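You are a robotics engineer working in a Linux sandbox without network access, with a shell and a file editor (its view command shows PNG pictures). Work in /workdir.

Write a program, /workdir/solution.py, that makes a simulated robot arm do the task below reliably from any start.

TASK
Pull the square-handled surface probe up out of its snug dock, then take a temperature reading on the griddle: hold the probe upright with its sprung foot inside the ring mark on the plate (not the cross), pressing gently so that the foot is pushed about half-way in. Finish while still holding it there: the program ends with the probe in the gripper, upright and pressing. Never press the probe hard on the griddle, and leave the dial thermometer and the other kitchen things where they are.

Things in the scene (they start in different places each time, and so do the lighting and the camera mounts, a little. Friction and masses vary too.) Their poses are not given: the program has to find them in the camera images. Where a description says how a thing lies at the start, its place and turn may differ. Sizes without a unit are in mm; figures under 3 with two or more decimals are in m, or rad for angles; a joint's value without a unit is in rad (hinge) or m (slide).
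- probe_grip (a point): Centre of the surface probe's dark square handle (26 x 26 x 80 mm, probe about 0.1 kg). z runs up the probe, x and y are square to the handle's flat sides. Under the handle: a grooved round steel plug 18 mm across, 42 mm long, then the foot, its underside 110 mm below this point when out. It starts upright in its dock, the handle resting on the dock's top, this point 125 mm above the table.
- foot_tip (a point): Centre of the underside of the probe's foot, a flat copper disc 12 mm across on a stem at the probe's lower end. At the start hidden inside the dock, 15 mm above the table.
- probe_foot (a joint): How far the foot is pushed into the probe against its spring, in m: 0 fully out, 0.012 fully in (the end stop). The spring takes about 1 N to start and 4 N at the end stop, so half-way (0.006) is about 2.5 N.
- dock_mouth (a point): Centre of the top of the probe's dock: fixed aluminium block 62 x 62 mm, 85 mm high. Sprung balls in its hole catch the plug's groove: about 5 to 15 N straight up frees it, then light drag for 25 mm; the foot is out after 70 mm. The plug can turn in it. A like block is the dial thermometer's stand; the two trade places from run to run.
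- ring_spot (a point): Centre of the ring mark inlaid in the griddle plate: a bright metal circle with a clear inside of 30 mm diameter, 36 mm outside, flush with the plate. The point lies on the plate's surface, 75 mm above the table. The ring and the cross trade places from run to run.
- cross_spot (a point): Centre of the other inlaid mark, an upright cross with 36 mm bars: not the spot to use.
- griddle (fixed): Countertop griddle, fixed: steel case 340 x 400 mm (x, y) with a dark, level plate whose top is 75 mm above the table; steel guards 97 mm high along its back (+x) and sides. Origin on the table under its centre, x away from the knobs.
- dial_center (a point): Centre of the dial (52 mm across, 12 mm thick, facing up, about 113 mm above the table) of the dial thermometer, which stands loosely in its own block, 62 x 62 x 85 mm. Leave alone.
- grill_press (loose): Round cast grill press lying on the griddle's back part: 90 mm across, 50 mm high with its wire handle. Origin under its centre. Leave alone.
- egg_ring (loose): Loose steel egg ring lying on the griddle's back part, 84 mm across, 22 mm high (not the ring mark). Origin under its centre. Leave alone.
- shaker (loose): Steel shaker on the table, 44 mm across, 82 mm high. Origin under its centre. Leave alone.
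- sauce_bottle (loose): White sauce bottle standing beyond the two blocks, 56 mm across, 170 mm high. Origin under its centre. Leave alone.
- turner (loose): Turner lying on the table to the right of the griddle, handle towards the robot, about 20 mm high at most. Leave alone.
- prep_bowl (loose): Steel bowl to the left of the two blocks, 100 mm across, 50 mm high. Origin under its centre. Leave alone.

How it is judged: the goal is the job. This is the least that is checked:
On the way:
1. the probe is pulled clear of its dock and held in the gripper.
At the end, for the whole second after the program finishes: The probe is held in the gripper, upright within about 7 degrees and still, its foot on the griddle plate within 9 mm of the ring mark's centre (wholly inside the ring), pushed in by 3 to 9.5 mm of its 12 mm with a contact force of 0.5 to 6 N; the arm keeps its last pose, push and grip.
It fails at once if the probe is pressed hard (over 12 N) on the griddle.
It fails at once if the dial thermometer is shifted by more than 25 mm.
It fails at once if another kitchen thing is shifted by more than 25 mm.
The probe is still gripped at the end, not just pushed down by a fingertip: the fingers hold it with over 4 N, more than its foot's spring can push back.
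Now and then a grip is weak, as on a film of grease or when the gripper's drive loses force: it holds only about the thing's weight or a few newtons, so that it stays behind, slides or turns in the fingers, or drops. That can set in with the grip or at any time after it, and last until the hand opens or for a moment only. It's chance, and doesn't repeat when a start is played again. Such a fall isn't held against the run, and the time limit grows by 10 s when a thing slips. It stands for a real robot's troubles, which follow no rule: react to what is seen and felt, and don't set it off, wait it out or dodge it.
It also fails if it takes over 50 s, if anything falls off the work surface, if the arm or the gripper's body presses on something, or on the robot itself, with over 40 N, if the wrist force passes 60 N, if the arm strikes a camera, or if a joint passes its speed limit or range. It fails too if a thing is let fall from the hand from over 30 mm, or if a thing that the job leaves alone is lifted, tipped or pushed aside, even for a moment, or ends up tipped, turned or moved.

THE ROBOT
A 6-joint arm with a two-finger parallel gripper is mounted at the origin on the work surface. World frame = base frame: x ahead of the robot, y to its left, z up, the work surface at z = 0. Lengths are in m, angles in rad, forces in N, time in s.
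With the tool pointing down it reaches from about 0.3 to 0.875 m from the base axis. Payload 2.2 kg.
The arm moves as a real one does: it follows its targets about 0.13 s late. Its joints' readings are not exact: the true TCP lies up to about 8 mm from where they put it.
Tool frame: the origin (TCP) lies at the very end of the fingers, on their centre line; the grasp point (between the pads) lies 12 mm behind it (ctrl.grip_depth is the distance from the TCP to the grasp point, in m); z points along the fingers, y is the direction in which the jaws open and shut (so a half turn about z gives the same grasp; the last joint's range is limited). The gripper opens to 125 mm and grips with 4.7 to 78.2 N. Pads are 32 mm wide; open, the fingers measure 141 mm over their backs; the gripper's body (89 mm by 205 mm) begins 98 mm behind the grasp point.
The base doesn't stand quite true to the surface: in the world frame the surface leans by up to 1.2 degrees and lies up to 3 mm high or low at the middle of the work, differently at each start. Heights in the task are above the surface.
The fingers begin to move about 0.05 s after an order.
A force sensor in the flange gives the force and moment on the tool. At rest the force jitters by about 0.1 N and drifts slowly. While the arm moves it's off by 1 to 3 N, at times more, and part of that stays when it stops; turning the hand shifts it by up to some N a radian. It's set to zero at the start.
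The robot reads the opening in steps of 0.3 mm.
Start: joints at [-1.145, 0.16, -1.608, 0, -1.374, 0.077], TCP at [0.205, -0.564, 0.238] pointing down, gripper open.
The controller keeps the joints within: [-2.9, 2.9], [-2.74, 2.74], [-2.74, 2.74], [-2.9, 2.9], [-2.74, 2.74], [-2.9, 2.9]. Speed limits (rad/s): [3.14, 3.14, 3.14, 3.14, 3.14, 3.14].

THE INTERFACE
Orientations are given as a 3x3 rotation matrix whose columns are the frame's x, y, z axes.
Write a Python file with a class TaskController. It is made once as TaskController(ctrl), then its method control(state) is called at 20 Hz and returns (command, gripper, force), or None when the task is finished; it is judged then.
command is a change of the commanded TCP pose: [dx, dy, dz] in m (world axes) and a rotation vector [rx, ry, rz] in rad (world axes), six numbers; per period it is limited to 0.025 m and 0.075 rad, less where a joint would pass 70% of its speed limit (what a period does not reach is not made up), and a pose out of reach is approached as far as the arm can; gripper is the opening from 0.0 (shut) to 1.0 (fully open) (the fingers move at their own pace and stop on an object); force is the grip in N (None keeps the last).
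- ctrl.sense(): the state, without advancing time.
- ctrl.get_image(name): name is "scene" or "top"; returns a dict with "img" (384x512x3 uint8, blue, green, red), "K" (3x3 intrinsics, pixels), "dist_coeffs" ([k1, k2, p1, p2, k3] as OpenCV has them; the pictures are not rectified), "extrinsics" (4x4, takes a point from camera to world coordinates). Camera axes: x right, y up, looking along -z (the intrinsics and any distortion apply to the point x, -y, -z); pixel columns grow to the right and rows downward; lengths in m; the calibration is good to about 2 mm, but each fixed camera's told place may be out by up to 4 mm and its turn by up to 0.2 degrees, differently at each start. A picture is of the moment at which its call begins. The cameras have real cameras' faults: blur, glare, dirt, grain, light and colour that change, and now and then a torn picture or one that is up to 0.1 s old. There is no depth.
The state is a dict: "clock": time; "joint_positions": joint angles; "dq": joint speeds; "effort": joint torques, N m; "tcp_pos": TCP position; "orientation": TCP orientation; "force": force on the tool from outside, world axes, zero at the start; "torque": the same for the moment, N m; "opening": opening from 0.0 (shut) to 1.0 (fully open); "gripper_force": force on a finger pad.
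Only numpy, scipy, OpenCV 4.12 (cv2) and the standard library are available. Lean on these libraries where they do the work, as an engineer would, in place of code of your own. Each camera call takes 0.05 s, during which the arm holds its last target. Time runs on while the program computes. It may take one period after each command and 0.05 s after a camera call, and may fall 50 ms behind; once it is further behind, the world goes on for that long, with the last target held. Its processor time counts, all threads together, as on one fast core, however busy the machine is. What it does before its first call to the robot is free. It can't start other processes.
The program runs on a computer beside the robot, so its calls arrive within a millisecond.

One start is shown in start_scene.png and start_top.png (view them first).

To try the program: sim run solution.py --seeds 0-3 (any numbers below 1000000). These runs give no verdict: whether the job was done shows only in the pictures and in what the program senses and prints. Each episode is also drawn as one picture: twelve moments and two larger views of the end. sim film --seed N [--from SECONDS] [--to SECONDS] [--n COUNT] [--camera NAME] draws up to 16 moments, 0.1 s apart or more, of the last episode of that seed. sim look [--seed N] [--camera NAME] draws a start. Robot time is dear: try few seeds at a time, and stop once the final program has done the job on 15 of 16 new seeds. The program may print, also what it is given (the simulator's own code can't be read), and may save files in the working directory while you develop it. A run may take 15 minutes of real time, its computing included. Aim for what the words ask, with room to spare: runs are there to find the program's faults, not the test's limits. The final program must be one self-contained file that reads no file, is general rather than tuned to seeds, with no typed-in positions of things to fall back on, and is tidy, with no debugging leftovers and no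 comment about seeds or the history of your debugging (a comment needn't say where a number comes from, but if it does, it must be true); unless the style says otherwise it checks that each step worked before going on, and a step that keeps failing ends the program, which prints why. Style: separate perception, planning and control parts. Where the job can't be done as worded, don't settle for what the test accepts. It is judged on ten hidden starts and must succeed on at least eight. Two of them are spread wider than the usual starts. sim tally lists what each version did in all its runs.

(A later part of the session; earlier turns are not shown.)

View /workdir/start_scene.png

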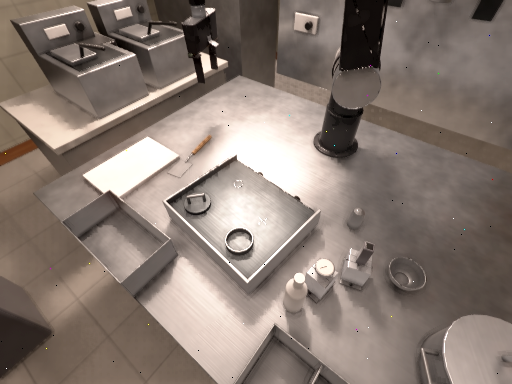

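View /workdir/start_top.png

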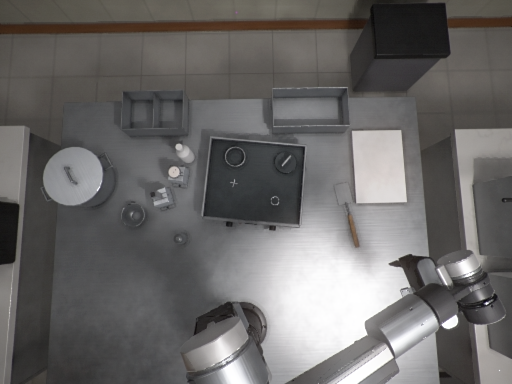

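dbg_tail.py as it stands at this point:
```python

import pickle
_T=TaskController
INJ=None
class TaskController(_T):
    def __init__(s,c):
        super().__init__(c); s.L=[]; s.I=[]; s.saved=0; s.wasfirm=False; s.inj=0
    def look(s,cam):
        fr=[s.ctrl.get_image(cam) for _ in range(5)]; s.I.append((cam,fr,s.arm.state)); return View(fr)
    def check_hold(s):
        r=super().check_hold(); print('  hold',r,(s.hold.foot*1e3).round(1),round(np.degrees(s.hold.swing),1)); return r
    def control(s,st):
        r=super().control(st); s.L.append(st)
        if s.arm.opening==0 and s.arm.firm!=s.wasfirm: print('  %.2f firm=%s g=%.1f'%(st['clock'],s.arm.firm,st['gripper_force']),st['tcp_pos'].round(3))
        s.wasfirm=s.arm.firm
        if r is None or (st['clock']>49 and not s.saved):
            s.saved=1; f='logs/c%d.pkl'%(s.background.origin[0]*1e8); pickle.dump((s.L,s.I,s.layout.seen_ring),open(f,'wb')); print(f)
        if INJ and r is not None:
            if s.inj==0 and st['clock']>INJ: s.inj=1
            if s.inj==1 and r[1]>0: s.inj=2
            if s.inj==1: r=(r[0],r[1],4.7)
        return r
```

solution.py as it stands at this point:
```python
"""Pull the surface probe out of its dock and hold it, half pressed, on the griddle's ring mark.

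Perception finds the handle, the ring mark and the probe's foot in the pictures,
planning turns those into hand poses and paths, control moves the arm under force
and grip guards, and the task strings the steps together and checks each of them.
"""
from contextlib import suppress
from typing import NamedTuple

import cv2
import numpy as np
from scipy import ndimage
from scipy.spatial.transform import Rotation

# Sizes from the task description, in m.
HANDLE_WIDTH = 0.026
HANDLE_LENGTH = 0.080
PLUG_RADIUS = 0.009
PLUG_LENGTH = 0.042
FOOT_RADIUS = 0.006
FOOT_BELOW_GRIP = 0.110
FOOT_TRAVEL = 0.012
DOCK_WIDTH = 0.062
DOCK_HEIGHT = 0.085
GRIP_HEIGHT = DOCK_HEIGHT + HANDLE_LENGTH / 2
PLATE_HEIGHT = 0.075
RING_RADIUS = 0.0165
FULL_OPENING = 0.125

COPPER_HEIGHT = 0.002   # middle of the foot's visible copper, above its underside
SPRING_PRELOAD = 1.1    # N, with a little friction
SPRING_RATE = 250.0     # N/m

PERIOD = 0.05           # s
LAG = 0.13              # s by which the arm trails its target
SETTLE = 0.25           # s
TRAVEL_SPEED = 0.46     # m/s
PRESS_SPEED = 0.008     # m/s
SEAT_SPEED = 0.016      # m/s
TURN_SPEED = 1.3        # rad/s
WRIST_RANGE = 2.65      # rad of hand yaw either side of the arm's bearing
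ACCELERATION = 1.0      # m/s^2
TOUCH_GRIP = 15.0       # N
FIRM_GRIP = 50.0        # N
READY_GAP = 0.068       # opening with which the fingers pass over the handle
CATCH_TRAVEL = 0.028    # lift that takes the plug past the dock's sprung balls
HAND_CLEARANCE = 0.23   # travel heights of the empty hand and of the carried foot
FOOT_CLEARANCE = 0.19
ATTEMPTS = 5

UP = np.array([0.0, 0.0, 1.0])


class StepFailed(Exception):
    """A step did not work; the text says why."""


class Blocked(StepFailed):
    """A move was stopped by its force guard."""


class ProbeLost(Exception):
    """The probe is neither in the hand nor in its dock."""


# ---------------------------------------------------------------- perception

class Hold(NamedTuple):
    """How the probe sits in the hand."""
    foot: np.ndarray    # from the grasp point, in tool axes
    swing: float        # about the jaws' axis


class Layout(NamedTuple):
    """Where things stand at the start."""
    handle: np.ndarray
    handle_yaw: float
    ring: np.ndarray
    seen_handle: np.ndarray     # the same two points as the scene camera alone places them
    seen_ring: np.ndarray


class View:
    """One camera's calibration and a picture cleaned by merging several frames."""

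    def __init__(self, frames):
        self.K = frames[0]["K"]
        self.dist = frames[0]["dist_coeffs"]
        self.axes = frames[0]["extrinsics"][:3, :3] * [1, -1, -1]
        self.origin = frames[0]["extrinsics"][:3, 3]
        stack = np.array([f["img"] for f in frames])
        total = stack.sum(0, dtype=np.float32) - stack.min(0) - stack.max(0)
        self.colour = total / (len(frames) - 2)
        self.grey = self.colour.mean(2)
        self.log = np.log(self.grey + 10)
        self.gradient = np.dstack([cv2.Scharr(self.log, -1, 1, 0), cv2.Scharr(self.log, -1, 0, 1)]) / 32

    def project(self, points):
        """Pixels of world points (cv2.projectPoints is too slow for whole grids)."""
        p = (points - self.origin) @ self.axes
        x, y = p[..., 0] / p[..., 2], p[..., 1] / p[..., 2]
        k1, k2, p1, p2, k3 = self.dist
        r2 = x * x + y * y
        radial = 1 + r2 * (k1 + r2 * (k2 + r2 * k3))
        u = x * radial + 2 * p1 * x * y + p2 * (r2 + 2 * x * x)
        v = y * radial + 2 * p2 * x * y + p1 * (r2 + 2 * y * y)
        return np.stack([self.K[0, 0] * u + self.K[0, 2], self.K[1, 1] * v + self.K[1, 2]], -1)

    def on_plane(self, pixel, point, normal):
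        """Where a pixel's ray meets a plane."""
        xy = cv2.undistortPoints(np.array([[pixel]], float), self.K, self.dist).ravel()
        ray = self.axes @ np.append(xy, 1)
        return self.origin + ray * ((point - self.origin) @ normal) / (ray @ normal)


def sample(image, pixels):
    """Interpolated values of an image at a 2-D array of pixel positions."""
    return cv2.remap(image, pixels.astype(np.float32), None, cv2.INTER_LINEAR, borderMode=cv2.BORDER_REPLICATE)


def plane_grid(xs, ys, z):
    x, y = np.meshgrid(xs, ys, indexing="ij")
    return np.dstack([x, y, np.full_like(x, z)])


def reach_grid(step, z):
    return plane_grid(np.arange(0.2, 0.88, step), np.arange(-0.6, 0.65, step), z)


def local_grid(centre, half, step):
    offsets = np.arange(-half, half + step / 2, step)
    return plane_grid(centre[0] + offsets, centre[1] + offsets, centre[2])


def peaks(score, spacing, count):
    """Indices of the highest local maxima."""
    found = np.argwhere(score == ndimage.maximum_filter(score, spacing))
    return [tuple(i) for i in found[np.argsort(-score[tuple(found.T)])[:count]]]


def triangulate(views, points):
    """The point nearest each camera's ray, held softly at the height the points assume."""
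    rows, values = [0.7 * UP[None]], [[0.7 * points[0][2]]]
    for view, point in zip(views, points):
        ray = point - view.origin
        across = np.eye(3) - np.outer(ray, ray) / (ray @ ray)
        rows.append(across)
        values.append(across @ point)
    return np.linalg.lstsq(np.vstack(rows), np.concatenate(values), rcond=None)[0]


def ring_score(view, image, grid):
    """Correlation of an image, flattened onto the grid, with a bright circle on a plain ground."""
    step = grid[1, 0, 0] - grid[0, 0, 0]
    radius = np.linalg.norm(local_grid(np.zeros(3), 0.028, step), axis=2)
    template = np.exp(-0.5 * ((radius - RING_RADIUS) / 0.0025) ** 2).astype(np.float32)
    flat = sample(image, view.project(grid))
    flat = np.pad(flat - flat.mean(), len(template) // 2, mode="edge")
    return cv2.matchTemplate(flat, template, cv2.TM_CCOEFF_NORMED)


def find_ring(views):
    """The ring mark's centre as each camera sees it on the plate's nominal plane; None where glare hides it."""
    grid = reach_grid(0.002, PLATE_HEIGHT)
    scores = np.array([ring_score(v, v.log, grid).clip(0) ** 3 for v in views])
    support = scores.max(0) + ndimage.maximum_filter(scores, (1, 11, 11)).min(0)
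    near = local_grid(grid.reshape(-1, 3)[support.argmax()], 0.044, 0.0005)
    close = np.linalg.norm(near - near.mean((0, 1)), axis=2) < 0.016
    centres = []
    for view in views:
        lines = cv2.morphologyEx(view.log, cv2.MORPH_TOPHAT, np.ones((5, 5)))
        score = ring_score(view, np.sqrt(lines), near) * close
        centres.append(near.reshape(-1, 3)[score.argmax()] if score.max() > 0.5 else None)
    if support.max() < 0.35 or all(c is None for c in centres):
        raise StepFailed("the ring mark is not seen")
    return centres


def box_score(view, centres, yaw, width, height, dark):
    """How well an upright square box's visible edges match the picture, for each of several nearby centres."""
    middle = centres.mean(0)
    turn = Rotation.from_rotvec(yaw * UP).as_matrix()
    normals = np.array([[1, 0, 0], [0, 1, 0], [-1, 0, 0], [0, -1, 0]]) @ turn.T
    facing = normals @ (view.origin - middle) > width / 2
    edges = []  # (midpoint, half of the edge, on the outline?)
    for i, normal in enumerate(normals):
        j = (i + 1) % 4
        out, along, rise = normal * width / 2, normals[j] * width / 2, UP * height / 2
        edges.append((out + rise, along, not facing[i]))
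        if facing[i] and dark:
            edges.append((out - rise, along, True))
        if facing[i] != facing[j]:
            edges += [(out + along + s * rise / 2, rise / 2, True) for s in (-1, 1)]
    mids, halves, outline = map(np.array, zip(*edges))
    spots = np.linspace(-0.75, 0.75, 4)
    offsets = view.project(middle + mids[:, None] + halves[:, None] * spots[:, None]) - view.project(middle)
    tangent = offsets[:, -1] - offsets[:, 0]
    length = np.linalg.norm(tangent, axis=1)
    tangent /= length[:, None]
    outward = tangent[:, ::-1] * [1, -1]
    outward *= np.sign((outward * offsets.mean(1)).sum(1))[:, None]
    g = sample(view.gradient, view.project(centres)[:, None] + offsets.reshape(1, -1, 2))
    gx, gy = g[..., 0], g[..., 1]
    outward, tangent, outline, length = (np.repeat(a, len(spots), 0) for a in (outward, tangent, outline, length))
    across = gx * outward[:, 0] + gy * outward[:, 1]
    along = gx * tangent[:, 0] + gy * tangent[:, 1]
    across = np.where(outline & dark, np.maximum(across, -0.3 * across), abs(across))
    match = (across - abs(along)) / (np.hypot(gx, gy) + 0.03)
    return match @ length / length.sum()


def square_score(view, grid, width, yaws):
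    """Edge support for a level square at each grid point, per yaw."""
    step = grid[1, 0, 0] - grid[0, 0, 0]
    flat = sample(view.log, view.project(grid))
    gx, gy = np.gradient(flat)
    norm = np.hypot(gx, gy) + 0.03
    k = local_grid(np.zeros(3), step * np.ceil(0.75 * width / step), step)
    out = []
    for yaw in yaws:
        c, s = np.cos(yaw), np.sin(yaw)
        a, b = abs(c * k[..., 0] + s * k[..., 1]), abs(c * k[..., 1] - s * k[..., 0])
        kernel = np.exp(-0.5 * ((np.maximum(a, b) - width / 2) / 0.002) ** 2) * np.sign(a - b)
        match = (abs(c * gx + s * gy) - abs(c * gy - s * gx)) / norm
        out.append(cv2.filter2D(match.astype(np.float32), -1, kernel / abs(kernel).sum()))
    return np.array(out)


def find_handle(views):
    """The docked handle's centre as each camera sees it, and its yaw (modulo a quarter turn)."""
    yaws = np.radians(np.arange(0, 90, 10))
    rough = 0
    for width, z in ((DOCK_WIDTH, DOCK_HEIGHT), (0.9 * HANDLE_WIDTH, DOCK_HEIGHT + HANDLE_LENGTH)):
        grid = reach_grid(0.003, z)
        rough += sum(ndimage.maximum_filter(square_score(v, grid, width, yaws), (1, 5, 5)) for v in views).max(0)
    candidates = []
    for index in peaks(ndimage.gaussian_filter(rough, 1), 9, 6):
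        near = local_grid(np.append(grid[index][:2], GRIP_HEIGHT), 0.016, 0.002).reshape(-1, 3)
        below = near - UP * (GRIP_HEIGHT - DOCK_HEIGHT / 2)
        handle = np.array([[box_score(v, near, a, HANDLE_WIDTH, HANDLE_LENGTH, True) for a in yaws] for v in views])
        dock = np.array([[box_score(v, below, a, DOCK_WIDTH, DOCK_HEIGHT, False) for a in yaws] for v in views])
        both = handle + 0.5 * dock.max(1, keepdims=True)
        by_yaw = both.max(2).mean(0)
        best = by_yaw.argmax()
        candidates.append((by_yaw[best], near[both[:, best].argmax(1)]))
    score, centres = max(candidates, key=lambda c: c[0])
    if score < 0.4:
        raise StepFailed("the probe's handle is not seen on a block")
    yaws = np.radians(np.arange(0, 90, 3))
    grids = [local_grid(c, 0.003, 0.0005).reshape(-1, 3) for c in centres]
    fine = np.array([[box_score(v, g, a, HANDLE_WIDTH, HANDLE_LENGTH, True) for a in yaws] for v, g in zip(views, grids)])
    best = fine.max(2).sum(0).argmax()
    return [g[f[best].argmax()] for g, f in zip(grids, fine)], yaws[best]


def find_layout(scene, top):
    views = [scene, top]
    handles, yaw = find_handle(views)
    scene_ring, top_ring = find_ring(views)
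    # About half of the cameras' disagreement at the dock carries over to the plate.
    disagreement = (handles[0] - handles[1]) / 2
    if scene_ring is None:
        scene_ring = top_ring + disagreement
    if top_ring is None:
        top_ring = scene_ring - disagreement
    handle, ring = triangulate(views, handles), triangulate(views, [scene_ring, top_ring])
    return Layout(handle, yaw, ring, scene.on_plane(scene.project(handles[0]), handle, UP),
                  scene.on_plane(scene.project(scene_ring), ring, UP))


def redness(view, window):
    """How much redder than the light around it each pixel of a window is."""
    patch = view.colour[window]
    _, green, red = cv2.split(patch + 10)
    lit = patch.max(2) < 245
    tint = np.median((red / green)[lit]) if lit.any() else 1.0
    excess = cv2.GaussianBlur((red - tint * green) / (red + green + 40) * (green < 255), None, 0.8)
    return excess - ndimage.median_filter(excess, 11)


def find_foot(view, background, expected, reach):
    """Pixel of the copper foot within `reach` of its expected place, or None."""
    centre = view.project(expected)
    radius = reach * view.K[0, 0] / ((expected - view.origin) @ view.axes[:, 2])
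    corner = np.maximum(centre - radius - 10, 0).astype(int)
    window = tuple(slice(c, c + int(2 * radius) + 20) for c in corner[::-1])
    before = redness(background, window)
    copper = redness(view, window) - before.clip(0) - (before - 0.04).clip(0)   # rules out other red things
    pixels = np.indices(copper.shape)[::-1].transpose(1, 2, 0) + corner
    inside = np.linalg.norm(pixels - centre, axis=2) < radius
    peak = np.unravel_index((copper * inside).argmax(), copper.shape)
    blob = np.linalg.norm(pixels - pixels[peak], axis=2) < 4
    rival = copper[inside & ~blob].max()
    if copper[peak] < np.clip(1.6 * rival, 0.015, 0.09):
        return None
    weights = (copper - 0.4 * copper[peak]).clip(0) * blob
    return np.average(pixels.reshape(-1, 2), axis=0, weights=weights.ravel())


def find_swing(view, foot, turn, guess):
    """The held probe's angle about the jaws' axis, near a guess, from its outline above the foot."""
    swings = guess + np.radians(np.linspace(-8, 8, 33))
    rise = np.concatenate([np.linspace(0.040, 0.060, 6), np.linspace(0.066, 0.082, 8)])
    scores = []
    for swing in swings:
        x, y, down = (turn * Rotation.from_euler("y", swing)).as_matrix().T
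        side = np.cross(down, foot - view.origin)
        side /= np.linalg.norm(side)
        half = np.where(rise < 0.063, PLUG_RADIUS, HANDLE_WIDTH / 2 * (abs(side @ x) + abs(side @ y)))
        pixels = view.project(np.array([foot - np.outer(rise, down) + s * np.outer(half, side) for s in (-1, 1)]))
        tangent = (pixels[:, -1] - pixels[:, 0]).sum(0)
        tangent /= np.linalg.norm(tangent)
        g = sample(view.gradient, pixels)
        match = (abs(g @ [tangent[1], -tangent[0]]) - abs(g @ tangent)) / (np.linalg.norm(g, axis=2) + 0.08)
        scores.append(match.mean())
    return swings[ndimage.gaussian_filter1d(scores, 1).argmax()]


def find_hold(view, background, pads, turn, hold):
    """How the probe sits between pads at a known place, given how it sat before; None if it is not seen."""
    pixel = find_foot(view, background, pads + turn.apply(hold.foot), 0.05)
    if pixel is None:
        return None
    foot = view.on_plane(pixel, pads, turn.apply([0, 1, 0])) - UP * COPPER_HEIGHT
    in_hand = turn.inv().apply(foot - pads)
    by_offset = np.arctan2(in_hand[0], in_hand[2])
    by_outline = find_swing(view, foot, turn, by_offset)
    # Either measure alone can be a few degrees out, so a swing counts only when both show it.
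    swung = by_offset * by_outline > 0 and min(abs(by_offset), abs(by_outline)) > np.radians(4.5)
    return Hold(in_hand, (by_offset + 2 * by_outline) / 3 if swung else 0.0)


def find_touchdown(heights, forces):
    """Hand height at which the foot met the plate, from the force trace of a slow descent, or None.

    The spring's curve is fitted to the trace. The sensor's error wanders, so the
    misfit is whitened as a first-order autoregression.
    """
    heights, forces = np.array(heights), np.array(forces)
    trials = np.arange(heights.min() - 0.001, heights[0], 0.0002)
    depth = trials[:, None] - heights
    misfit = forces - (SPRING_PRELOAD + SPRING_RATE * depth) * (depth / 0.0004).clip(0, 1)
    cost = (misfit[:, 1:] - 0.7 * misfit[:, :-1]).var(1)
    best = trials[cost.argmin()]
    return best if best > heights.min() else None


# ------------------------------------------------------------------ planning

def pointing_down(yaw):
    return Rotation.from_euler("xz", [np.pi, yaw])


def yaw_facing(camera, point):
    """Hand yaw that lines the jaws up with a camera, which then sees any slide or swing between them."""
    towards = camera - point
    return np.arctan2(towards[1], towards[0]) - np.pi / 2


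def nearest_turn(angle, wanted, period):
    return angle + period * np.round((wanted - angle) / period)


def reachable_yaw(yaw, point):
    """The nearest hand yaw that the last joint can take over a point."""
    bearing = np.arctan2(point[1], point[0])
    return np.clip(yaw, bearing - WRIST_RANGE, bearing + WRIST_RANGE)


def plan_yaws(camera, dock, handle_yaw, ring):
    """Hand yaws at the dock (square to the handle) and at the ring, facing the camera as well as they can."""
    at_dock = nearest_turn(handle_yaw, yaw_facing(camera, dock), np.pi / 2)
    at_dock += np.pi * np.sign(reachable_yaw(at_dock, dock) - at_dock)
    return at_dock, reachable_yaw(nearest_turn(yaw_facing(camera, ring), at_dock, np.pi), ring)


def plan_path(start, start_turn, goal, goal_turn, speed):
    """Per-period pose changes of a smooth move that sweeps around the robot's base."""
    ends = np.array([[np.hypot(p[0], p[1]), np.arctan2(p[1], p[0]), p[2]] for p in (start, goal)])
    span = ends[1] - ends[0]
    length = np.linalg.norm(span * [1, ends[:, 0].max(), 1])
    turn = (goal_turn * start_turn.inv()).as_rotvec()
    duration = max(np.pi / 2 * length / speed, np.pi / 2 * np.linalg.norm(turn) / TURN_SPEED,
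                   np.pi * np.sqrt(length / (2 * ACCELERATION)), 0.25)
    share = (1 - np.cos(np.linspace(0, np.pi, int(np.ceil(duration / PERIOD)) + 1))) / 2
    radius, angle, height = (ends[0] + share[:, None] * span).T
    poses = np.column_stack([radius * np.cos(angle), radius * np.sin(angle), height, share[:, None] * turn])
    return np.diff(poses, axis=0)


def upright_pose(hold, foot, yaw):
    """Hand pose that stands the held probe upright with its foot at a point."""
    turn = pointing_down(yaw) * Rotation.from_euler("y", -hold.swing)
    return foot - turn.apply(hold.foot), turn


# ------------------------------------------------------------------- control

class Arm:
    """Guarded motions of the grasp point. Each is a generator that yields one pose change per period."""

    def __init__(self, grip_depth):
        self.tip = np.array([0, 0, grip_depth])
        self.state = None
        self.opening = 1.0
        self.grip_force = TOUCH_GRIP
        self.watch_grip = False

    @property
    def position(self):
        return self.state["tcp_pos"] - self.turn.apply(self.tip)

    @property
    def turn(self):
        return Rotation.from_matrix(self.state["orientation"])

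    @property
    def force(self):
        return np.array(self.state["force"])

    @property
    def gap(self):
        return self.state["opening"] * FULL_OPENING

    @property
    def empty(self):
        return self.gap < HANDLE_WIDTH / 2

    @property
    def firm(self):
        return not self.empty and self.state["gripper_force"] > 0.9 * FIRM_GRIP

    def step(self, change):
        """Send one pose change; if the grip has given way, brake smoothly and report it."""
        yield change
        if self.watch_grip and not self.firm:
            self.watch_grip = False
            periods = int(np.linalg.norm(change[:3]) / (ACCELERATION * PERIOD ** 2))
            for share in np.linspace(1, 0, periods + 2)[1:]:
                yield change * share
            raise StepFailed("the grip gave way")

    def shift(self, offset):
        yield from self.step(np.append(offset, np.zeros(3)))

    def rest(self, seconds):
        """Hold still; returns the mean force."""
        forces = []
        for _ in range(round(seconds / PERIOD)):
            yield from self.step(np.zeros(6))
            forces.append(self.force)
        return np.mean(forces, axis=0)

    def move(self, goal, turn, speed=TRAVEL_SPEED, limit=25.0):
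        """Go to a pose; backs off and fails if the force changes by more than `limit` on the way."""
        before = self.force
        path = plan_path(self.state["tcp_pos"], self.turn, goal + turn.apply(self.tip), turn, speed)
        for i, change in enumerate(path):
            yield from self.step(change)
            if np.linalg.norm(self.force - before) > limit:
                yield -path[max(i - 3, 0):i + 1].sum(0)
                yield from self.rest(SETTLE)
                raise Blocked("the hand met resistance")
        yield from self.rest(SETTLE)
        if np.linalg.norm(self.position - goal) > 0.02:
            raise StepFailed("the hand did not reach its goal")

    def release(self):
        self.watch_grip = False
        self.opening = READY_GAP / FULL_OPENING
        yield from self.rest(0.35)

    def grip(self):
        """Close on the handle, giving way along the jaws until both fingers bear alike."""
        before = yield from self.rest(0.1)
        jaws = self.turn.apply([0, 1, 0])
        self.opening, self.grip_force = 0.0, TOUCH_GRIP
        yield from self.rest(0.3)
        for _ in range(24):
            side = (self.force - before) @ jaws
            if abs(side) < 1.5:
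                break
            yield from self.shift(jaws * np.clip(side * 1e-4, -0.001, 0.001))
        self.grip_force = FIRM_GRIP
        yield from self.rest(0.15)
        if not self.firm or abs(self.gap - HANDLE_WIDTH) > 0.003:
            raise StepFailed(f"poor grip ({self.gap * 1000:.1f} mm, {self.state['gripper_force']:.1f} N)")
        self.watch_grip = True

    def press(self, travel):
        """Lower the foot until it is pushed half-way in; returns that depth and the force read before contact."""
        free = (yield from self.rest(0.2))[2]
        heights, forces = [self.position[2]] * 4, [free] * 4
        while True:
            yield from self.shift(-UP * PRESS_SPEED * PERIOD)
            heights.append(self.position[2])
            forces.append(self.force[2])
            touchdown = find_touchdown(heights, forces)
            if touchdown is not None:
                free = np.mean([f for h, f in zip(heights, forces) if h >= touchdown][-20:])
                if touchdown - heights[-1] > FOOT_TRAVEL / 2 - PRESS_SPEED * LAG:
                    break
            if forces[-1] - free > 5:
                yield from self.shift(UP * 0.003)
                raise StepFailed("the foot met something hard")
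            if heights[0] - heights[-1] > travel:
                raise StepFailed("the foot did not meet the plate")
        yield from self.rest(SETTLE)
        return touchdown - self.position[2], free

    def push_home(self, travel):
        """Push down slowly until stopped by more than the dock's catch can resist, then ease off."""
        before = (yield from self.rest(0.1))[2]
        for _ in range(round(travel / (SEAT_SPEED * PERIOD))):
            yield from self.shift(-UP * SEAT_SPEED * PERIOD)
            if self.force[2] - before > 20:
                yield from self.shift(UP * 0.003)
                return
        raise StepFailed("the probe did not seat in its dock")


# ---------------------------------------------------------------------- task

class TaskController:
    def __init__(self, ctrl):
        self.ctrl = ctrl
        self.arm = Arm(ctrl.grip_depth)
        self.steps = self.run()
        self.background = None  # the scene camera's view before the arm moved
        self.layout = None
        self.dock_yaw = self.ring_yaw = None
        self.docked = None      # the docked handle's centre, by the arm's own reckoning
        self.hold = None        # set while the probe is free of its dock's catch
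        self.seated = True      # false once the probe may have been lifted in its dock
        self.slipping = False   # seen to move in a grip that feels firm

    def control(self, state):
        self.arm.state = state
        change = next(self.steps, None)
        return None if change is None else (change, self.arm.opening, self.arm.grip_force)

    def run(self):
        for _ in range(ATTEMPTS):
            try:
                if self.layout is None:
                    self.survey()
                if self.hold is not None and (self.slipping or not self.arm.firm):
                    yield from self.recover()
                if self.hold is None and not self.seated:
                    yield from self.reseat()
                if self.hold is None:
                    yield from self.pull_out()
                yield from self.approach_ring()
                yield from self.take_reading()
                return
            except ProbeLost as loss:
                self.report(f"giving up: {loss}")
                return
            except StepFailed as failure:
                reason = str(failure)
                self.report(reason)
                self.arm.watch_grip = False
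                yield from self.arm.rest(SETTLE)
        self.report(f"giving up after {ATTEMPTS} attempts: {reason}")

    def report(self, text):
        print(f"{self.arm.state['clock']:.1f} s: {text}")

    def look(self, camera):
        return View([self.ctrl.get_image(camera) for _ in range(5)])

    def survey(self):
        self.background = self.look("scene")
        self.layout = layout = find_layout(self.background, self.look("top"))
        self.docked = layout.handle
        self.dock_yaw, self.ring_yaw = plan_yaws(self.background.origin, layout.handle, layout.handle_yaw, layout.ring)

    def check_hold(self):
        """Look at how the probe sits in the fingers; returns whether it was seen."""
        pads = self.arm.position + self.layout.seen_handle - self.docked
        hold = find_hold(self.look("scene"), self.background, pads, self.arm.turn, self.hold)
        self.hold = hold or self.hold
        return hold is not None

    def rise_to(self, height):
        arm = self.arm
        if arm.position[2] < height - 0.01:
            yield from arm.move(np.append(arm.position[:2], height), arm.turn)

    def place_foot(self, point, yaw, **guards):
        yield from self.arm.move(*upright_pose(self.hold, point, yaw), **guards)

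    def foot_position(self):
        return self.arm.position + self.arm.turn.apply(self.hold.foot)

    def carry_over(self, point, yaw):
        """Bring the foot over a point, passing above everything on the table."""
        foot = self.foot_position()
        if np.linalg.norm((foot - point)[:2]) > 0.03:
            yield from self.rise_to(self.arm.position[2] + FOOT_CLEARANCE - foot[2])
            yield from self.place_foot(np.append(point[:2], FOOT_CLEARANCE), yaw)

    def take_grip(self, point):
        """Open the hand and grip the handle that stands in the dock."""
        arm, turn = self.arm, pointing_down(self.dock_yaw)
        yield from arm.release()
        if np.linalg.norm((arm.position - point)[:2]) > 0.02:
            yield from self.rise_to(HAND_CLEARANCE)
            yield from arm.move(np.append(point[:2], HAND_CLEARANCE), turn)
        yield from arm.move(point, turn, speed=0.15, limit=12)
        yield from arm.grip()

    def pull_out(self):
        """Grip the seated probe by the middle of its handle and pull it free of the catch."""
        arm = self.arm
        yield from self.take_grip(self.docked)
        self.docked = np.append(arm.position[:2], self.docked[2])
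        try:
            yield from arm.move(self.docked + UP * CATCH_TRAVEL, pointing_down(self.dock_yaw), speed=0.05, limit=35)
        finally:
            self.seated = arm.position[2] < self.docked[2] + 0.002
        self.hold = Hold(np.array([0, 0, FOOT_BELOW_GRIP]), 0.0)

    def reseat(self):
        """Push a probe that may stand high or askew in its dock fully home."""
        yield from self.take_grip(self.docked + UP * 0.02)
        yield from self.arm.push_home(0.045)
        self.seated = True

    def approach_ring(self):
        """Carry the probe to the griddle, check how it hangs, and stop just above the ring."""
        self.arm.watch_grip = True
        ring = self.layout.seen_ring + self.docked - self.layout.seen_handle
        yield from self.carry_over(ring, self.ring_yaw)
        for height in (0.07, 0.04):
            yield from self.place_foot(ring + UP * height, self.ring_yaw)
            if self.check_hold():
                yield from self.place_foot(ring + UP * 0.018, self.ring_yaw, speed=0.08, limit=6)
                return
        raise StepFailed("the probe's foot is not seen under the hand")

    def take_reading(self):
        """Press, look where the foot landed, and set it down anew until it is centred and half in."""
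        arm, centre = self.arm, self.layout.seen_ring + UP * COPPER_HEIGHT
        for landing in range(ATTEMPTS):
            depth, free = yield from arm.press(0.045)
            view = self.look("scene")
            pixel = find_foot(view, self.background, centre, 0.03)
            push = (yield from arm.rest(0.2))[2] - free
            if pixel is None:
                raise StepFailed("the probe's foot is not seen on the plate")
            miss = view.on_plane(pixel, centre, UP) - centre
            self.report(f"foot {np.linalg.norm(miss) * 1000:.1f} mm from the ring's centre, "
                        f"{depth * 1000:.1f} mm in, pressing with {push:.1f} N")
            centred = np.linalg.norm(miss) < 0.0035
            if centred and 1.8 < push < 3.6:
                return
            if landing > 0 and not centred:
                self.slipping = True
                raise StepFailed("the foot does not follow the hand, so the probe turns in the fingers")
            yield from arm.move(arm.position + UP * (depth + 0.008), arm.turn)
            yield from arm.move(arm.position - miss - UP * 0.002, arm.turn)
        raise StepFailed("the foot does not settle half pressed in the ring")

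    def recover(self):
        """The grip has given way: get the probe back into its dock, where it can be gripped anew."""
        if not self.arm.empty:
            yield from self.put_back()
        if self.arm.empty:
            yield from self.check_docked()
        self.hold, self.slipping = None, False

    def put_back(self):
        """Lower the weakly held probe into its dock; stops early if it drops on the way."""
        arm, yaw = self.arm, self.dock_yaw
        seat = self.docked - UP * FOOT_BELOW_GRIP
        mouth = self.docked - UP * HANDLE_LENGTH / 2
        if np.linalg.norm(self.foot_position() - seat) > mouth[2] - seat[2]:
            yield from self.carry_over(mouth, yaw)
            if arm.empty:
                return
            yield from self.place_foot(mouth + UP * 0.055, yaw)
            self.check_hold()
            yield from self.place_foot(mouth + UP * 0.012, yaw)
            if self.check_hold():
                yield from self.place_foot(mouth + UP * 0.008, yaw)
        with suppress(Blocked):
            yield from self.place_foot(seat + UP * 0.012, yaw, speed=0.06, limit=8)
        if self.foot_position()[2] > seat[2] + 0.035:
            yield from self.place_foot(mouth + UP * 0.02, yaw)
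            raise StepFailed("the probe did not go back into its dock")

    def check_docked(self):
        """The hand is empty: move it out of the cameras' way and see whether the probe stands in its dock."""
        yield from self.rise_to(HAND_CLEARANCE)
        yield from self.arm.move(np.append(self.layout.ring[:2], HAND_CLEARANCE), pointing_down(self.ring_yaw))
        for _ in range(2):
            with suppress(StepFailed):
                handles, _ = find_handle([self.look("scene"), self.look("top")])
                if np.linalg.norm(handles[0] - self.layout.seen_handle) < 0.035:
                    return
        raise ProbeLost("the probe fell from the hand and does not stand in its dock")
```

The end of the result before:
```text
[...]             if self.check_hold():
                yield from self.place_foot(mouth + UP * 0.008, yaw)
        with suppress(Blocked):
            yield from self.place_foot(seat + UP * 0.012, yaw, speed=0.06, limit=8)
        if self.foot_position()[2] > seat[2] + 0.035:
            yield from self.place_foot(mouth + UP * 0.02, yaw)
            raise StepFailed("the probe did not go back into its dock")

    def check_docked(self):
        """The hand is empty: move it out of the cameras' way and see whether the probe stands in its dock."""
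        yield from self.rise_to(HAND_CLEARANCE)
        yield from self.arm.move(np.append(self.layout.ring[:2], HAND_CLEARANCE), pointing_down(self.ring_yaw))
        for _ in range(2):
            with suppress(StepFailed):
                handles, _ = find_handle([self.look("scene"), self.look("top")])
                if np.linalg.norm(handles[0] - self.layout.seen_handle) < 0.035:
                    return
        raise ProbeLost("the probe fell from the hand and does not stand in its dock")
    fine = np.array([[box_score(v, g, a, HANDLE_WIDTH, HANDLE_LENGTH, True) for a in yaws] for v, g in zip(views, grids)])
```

```bash
cd /workdir; python3 - <<'E'
p=open('solution.py').read()
p=p.replace("True) for a in yaws] for v, g in zip(views, grids)])","True) for a in yaws]\n                     for v, g in zip(views, grids)])")
open('solution.py','w').write(p)
open('inj2.py','w').write(p+'''
_T=TaskController
class TaskController(_T):
    inj=0
    def control(s,st):
        if s.inj==1 and st['gripper_force']>1: st=dict(st,gripper_force=50.0)
        r=super().control(st)
        if r is None: return r
        if s.inj==0 and r[2]==50: s.inj=1
        if s.inj==1 and r[1]>0: s.inj=2
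        if s.inj==1: r=(r[0],.028/.125 if st['tcp_pos'][2]<s.docked[2]+.045 else 0,4.7); 
        if s.inj==1: s.arm.__class__=Fake
        else: s.arm.__class__=Arm
        return r
class Fake(Arm):
    firm=property(lambda s: not s.empty)
''')
E
sim run inj2.py --seeds 22 | grep -v drawn; sim run solution.py --seeds 29 | grep -v drawn
```

```text
seed 22: ran (31.62 s, 0.67 s of it while the program computed)
  peaks (forces smoothed over 0.04 s; joint_speed as a share of its limit): {'wrist_N': 27.26, 'joint_speed': 0.45}
  printed:
    9.2 s: the grip gave way
    18.3 s: poor grip (25.9 mm, 9.8 N)
    30.3 s: foot 1.3 mm from the ring's centre, 5.9 mm in, pressing with 2.3 N
1 run
seed 29: ran (23.67 s, 0.32 s of it while the program computed)
  peaks (forces smoothed over 0.04 s; joint_speed as a share of its limit): {'wrist_N': 8.81, 'joint_speed': 0.22}
  printed:
    18.9 s: foot 5.6 mm from the ring's centre, 6.2 mm in, pressing with 1.6 N
    22.4 s: foot 0.5 mm from the ring's centre, 6.2 mm in, pressing with 2.6 N
1 run
```

```bash
cd /workdir; sim run solution.py --seeds 5000-5015 | tee final.txt | grep -v drawn; python3 - <<'E'
import re,cv2,numpy as np
T=[]
for s,f in re.findall(r'seed (\d+) drawn, picture: (\S+)',open('final.txt').read()):
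    im=cv2.imread(f)[675:,600:][110:400,170:500]; im=cv2.resize((255*(im/255)**.75).astype(np.uint8),None,fx=1.5,fy=1.5,interpolation=cv2.INTER_CUBIC)
    cv2.putText(im,s,(3,20),0,.7,(0,255,0),2);T.append(im)
print(len(T))
while len(T)%4:T.append(T[0]*0)
cv2.imwrite('a.png',np.vstack([np.hstack(T[i:i+4]) for i in range(0,len(T),4)]))
E
```

View /workdir/a.png

```text
seed 5000: ran (23.31 s, 0.36 s of it while the program computed)
  peaks (forces smoothed over 0.04 s; joint_speed as a share of its limit): {'wrist_N': 12.13, 'joint_speed': 0.39}
  printed:
    8.5 s: poor grip (25.9 mm, 5.3 N)
    22.0 s: foot 1.6 mm from the ring's centre, 6.1 mm in, pressing with 1.9 N
seed 5001: ran (19.64 s, 0.39 s of it while the program computed)
  peaks (forces smoothed over 0.04 s; joint_speed as a share of its limit): {'wrist_N': 9.69, 'joint_speed': 0.29}
  printed:
    18.3 s: foot 3.0 mm from the ring's centre, 6.1 mm in, pressing with 3.3 N
seed 5002: ran (23.05 s, 0.4 s of it while the program computed)
  peaks (forces smoothed over 0.04 s; joint_speed as a share of its limit): {'wrist_N': 9.6, 'joint_speed': 0.44}
  printed:
    18.2 s: foot 3.9 mm from the ring's centre, 6.0 mm in, pressing with 2.8 N
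    21.8 s: foot 1.7 mm from the ring's centre, 6.1 mm in, pressing with 2.7 N
seed 5003: ran (21.73 s, 0.38 s of it while the program computed)
  peaks (forces smoothed over 0.04 s; joint_speed as a share of its limit): {'wrist_N': 9.82, 'joint_speed': 0.39}
  printed:
    17.3 s: foot 3.9 mm from the ring's centre, 6.0 mm in, pressing with 2.5 N
    20.4 s: foot 1.3 mm from the ring's centre, 6.2 mm in, pressing with 3.0 N
seed 5004: ran (23.25 s, 0.3 s of it while the program computed)
  peaks (forces smoothed over 0.04 s; joint_speed as a share of its limit): {'wrist_N': 9.34, 'joint_speed': 0.48}
  printed:
    18.5 s: foot 5.3 mm from the ring's centre, 6.0 mm in, pressing with 2.6 N
    21.9 s: foot 0.3 mm from the ring's centre, 6.2 mm in, pressing with 2.8 N
seed 5005: ran (18.14 s, 0.29 s of it while the program computed)
  peaks (forces smoothed over 0.04 s; joint_speed as a share of its limit): {'wrist_N': 10.49, 'joint_speed': 0.28}
  printed:
    16.8 s: foot 1.4 mm from the ring's centre, 6.0 mm in, pressing with 3.3 N
seed 5006: ran (23.59 s, 0.34 s of it while the program computed)
  peaks (forces smoothed over 0.04 s; joint_speed as a share of its limit): {'wrist_N': 9.51, 'joint_speed': 0.41}
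  printed:
    10.5 s: the grip gave way
    18.8 s: foot 5.6 mm from the ring's centre, 6.2 mm in, pressing with 3.2 N
    22.3 s: foot 3.3 mm from the ring's centre, 6.0 mm in, pressing with 2.2 N
seed 5007: ran (21.5 s, 0.3 s of it while the program computed)
  peaks (forces smoothed over 0.04 s; joint_speed as a share of its limit): {'wrist_N': 9.82, 'joint_speed': 0.26}
  printed:
    16.7 s: foot 6.8 mm from the ring's centre, 6.2 mm in, pressing with 3.2 N
    20.2 s: foot 1.1 mm from the ring's centre, 6.2 mm in, pressing with 2.6 N
seed 5008: ran (20.36 s, 0.36 s of it while the program computed)
  peaks (forces smoothed over 0.04 s; joint_speed as a share of its limit): {'wrist_N': 10.39, 'joint_speed': 0.48}
  printed:
    7.1 s: poor grip (29.1 mm, 46.4 N)
    19.1 s: foot 1.9 mm from the ring's centre, 6.0 mm in, pressing with 2.3 N
seed 5009: ran (19.64 s, 0.39 s of it while the program computed)
  peaks (forces smoothed over 0.04 s; joint_speed as a share of its limit): {'wrist_N': 9.31, 'joint_speed': 0.5}
  printed:
    18.3 s: foot 0.7 mm from the ring's centre, 6.0 mm in, pressing with 2.9 N
seed 5010: ran (23.32 s, 0.42 s of it while the program computed)
  peaks (forces smoothed over 0.04 s; joint_speed as a share of its limit): {'wrist_N': 8.5, 'joint_speed': 0.45}
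  printed:
    18.5 s: foot 5.2 mm from the ring's centre, 6.0 mm in, pressing with 2.7 N
    22.0 s: foot 1.1 mm from the ring's centre, 6.0 mm in, pressing with 2.4 N
seed 5011: ran (19.41 s, 0.36 s of it while the program computed)
  peaks (forces smoothed over 0.04 s; joint_speed as a share of its limit): {'wrist_N': 9.28, 'joint_speed': 0.46}
  printed:
    18.1 s: foot 0.4 mm from the ring's centre, 6.2 mm in, pressing with 3.0 N
seed 5012: ran (19.34 s, 0.39 s of it while the program computed)
  peaks (forces smoothed over 0.04 s; joint_speed as a share of its limit): {'wrist_N': 10.24, 'joint_speed': 0.49}
  printed:
    18.0 s: foot 2.1 mm from the ring's centre, 6.0 mm in, pressing with 3.0 N
seed 5013: ran (19.62 s, 0.33 s of it while the program computed)
  peaks (forces smoothed over 0.04 s; joint_speed as a share of its limit): {'wrist_N': 9.92, 'joint_speed': 0.45}
  printed:
    18.3 s: foot 2.8 mm from the ring's centre, 6.1 mm in, pressing with 2.5 N
seed 5014: ran (21.68 s, 0.38 s of it while the program computed)
  peaks (forces smoothed over 0.04 s; joint_speed as a share of its limit): {'wrist_N': 11.27, 'joint_speed': 0.49}
  printed:
    16.9 s: foot 6.3 mm from the ring's centre, 5.9 mm in, pressing with 2.7 N
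    20.4 s: foot 0.6 mm from the ring's centre, 5.9 mm in, pressing with 2.6 N
seed 5015: ran (19.66 s, 0.41 s of it while the program computed)
  peaks (forces smoothed over 0.04 s; joint_speed as a share of its limit): {'wrist_N': 10.22, 'joint_speed': 0.25}
  printed:
    9.0 s: the grip gave way
    18.4 s: foot 2.4 mm from the ring's centre, 6.0 mm in, pressing with 2.8 N
16 run
16
```

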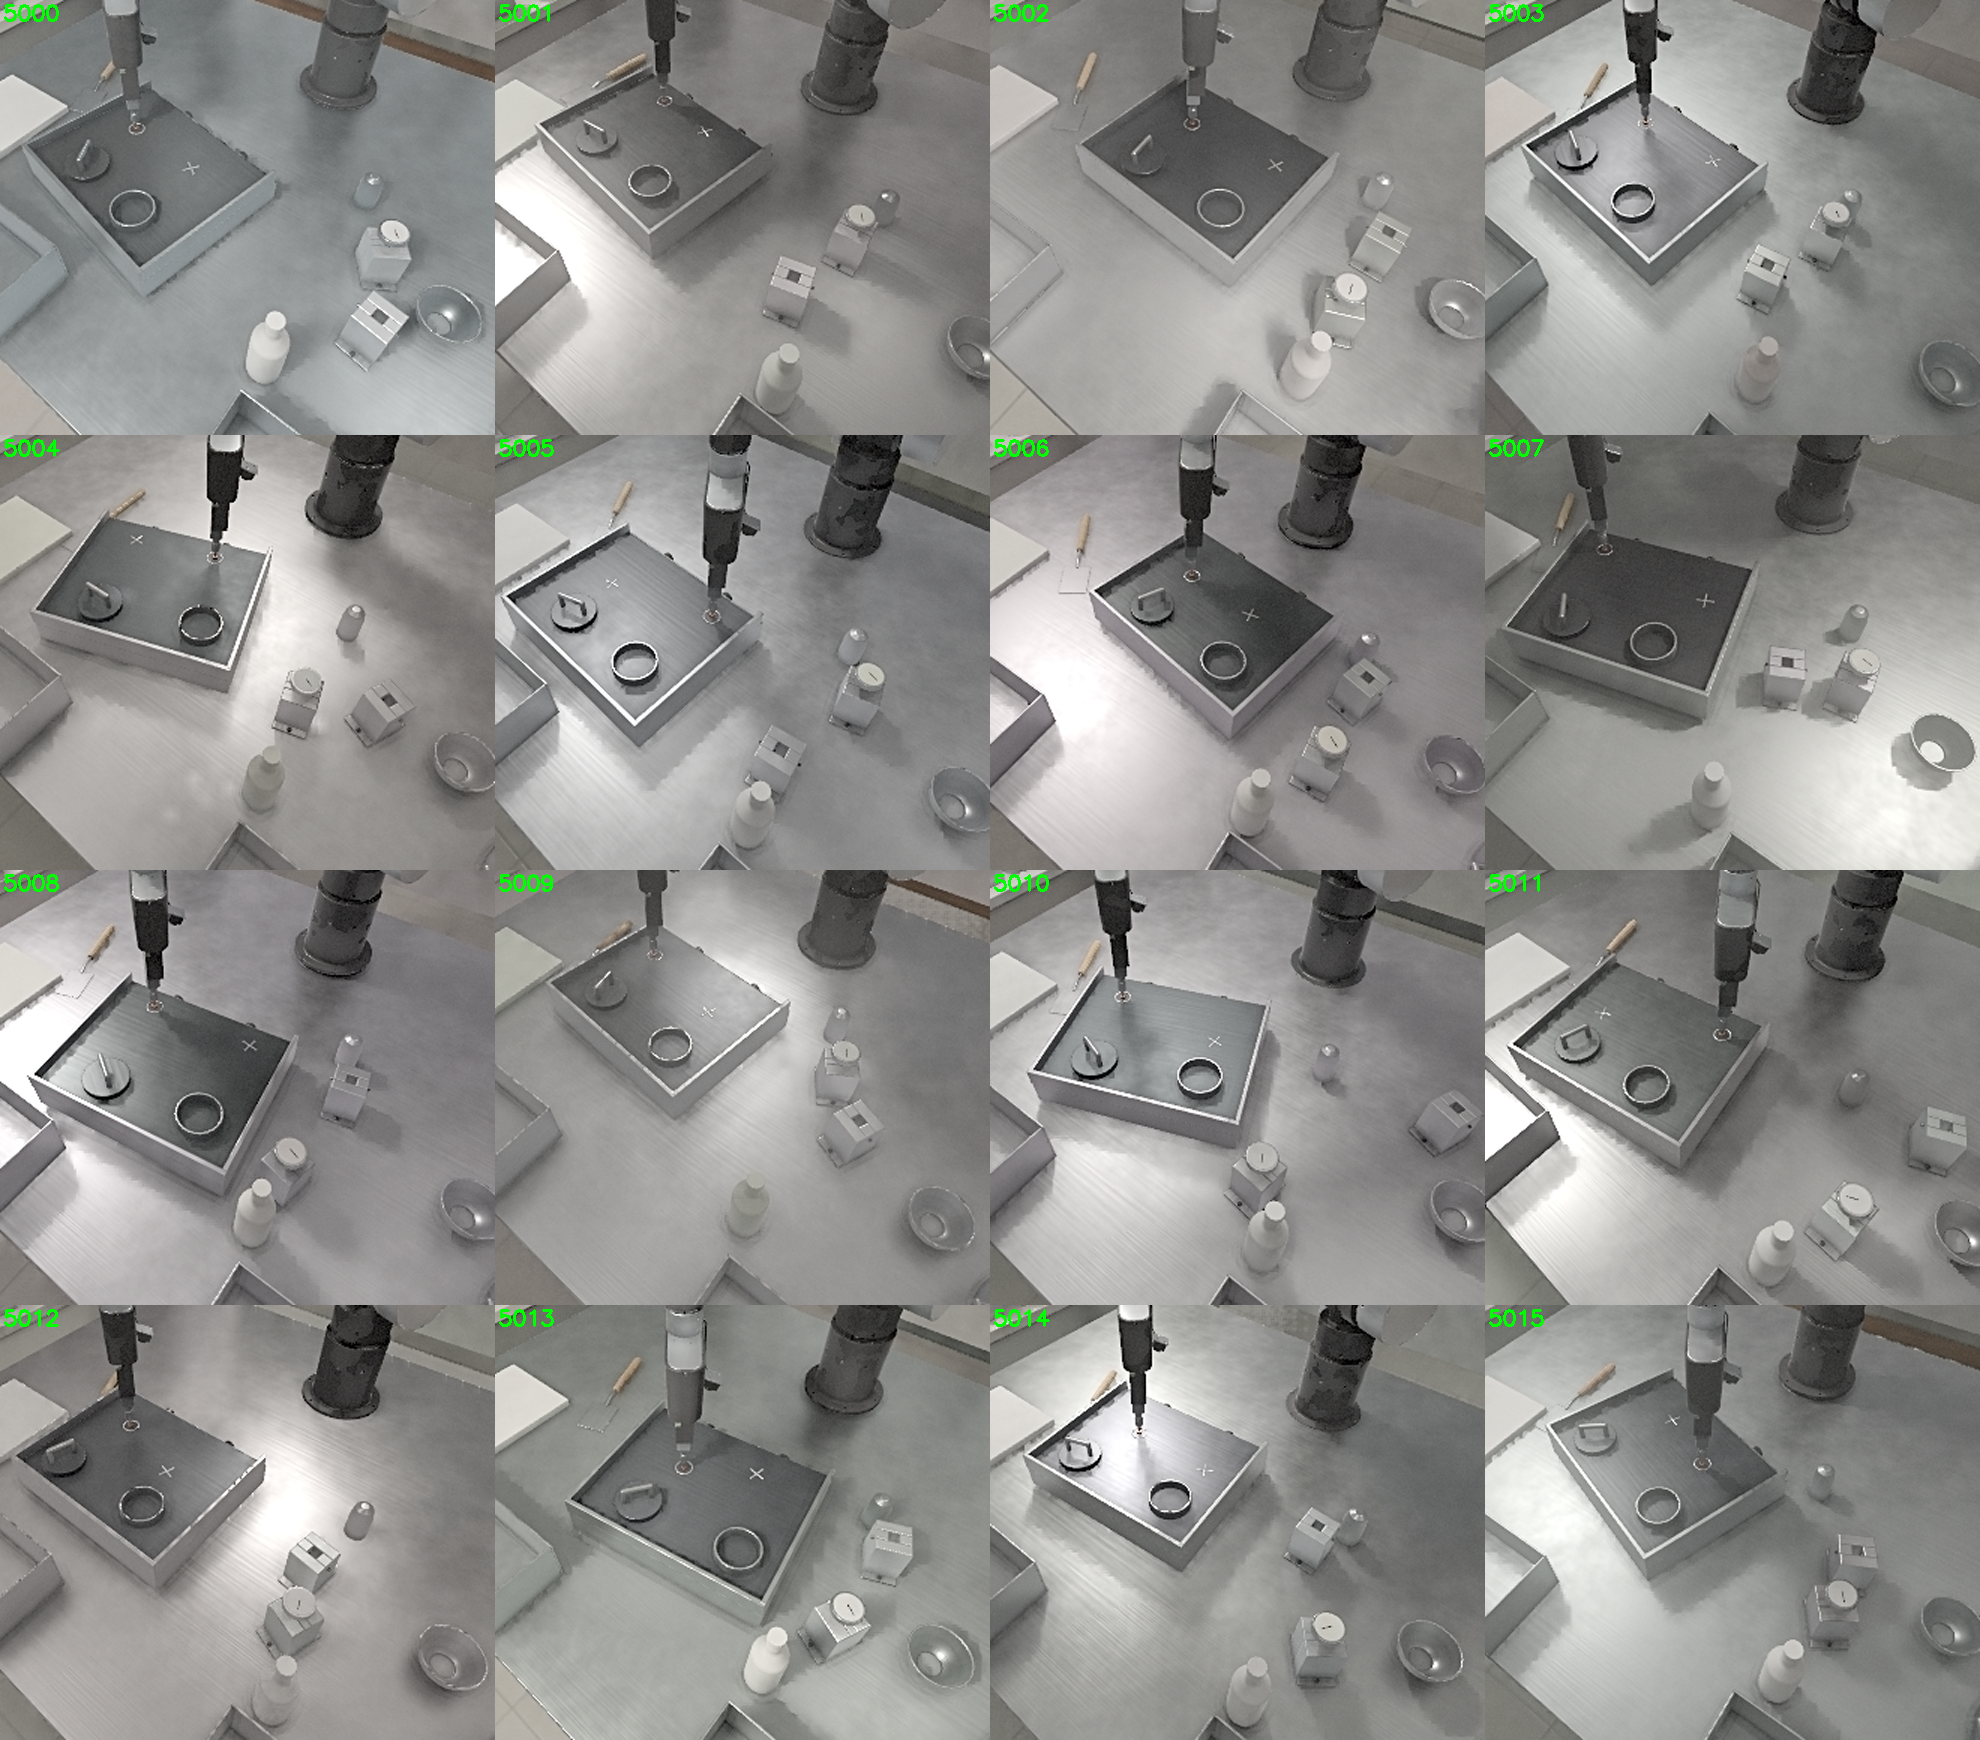

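```bash
cd /workdir; cp $(grep 'seed 5006 drawn' final.txt | awk '{print $NF}') b.png; sim tally | tail -25; sed -n 1,85p solution.py; grep -nE 'DBG|pickle|open\(|seed' solution.py; rm -rf cap.py e1.py s2.py inj.py inj2.py dbg.py __pycache__
```

View /workdir/b.png

```text
version 1, cap.py: 4 runs, on seeds 0-3; peak wrist force 1 N, highest fall 0 mm, largest shift of a thing to be left alone 0 mm
version 2, cap.py: 16 runs, on seeds 4-19; peak wrist force 1 N, highest fall 0 mm, largest shift of a thing to be left alone 0 mm
version 3, e1.py: 3 runs, on seeds 0-2; peak wrist force 61 N, highest fall 0 mm, largest shift of a thing to be left alone 0 mm
version 4, e1.py: 6 runs, on seeds 1-2,8-9,11,17; peak wrist force 10 N, highest fall 0 mm, largest shift of a thing to be left alone 0 mm
version 5, dbg.py: 8 runs, on seeds 3-10; peak wrist force 11 N, highest fall 0 mm, largest shift of a thing to be left alone 0 mm
version 6, dbg.py: 11 runs, on seeds 7-8,11-19; peak wrist force 12 N, highest fall 0 mm, largest shift of a thing to be left alone 0 mm
version 7, inj.py: 5 runs, on seeds 7-8,12,16,19; peak wrist force 11 N, highest fall 0 mm, largest shift of a thing to be left alone 0 mm
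version 8, inj.py: 3 runs, on seeds 12,19-20; peak wrist force 26 N, highest fall 0 mm, largest shift of a thing to be left alone 0 mm
version 9, dbg.py: 12 runs, on seeds 21-32; peak wrist force 12 N, highest fall 0 mm, largest shift of a thing to be left alone 0 mm
version 10, inj2.py: 1 runs, on seeds 22; peak wrist force 27 N, highest fall 0 mm, largest shift of a thing to be left alone 0 mm
version 11, solution.py as it stands: 17 runs, on seeds 29,5000-5015; peak wrist force 12 N, highest fall 0 mm, largest shift of a thing to be left alone 0 mm
"""Pull the surface probe out of its dock and hold it, half pressed, on the griddle's ring mark.

Perception finds the handle, the ring mark and the probe's foot in the pictures,
planning turns those into hand poses and paths, control moves the arm under force
and grip guards, and the task strings the steps together and checks each of them.
"""
from contextlib import suppress
from typing import NamedTuple

import cv2
import numpy as np
from scipy import ndimage
from scipy.spatial.transform import Rotation

# Sizes from the task description, in m.
HANDLE_WIDTH = 0.026
HANDLE_LENGTH = 0.080
PLUG_RADIUS = 0.009
PLUG_LENGTH = 0.042
FOOT_RADIUS = 0.006
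FOOT_BELOW_GRIP = 0.110
FOOT_TRAVEL = 0.012
DOCK_WIDTH = 0.062
DOCK_HEIGHT = 0.085
GRIP_HEIGHT = DOCK_HEIGHT + HANDLE_LENGTH / 2
PLATE_HEIGHT = 0.075
RING_RADIUS = 0.0165
FULL_OPENING = 0.125

COPPER_HEIGHT = 0.002   # middle of the foot's visible copper, above its underside
SPRING_PRELOAD = 1.1    # N, with a little friction
SPRING_RATE = 250.0     # N/m

PERIOD = 0.05           # s
LAG = 0.13              # s by which the arm trails its target
SETTLE = 0.25           # s
TRAVEL_SPEED = 0.46     # m/s
PRESS_SPEED = 0.008     # m/s
SEAT_SPEED = 0.016      # m/s
TURN_SPEED = 1.3        # rad/s
WRIST_RANGE = 2.65      # rad of hand yaw either side of the arm's bearing
ACCELERATION = 1.0      # m/s^2
TOUCH_GRIP = 15.0       # N
FIRM_GRIP = 50.0        # N
READY_GAP = 0.068       # opening with which the fingers pass over the handle
CATCH_TRAVEL = 0.028    # lift that takes the plug past the dock's sprung balls
HAND_CLEARANCE = 0.23   # travel heights of the empty hand and of the carried foot
FOOT_CLEARANCE = 0.19
ATTEMPTS = 5

UP = np.array([0.0, 0.0, 1.0])


class StepFailed(Exception):
    """A step did not work; the text says why."""


class Blocked(StepFailed):
    """A move was stopped by its force guard."""


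class ProbeLost(Exception):
    """The probe is neither in the hand nor in its dock."""


# ---------------------------------------------------------------- perception

class Hold(NamedTuple):
    """How the probe sits in the hand."""
    foot: np.ndarray    # from the grasp point, in tool axes
    swing: float        # about the jaws' axis


class Layout(NamedTuple):
    """Where things stand at the start."""
    handle: np.ndarray
    handle_yaw: float
    ring: np.ndarray
    seen_handle: np.ndarray     # the same two points as the scene camera alone places them
    seen_ring: np.ndarray


class View:
    """One camera's calibration and a picture cleaned by merging several frames."""
```

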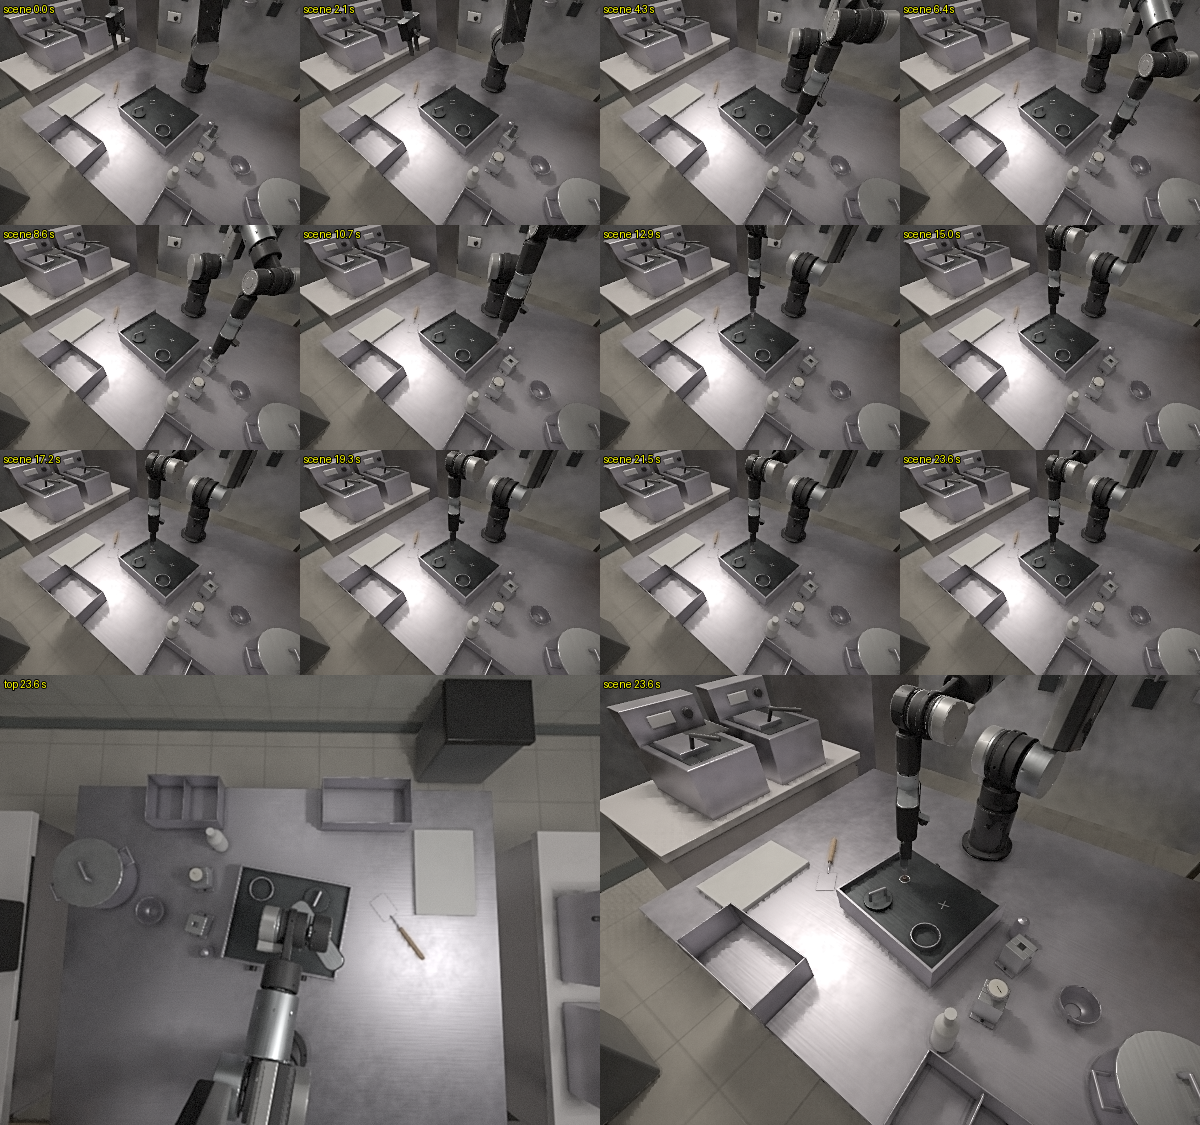

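```bash
cd /workdir; cp solution.py /tmp/tested.py; grep -nE 'PLUG_LENGTH|FOOT_RADIUS' solution.py; sed -i '/^PLUG_LENGTH = /d; /^FOOT_RADIUS = /d' solution.py; diff /tmp/tested.py solution.py; python3 -B -c "import solution; print('imports ok')"
```

```text
19:PLUG_LENGTH = 0.042
20:FOOT_RADIUS = 0.006
19,20d18
< PLUG_LENGTH = 0.042
< FOOT_RADIUS = 0.006
imports ok
```

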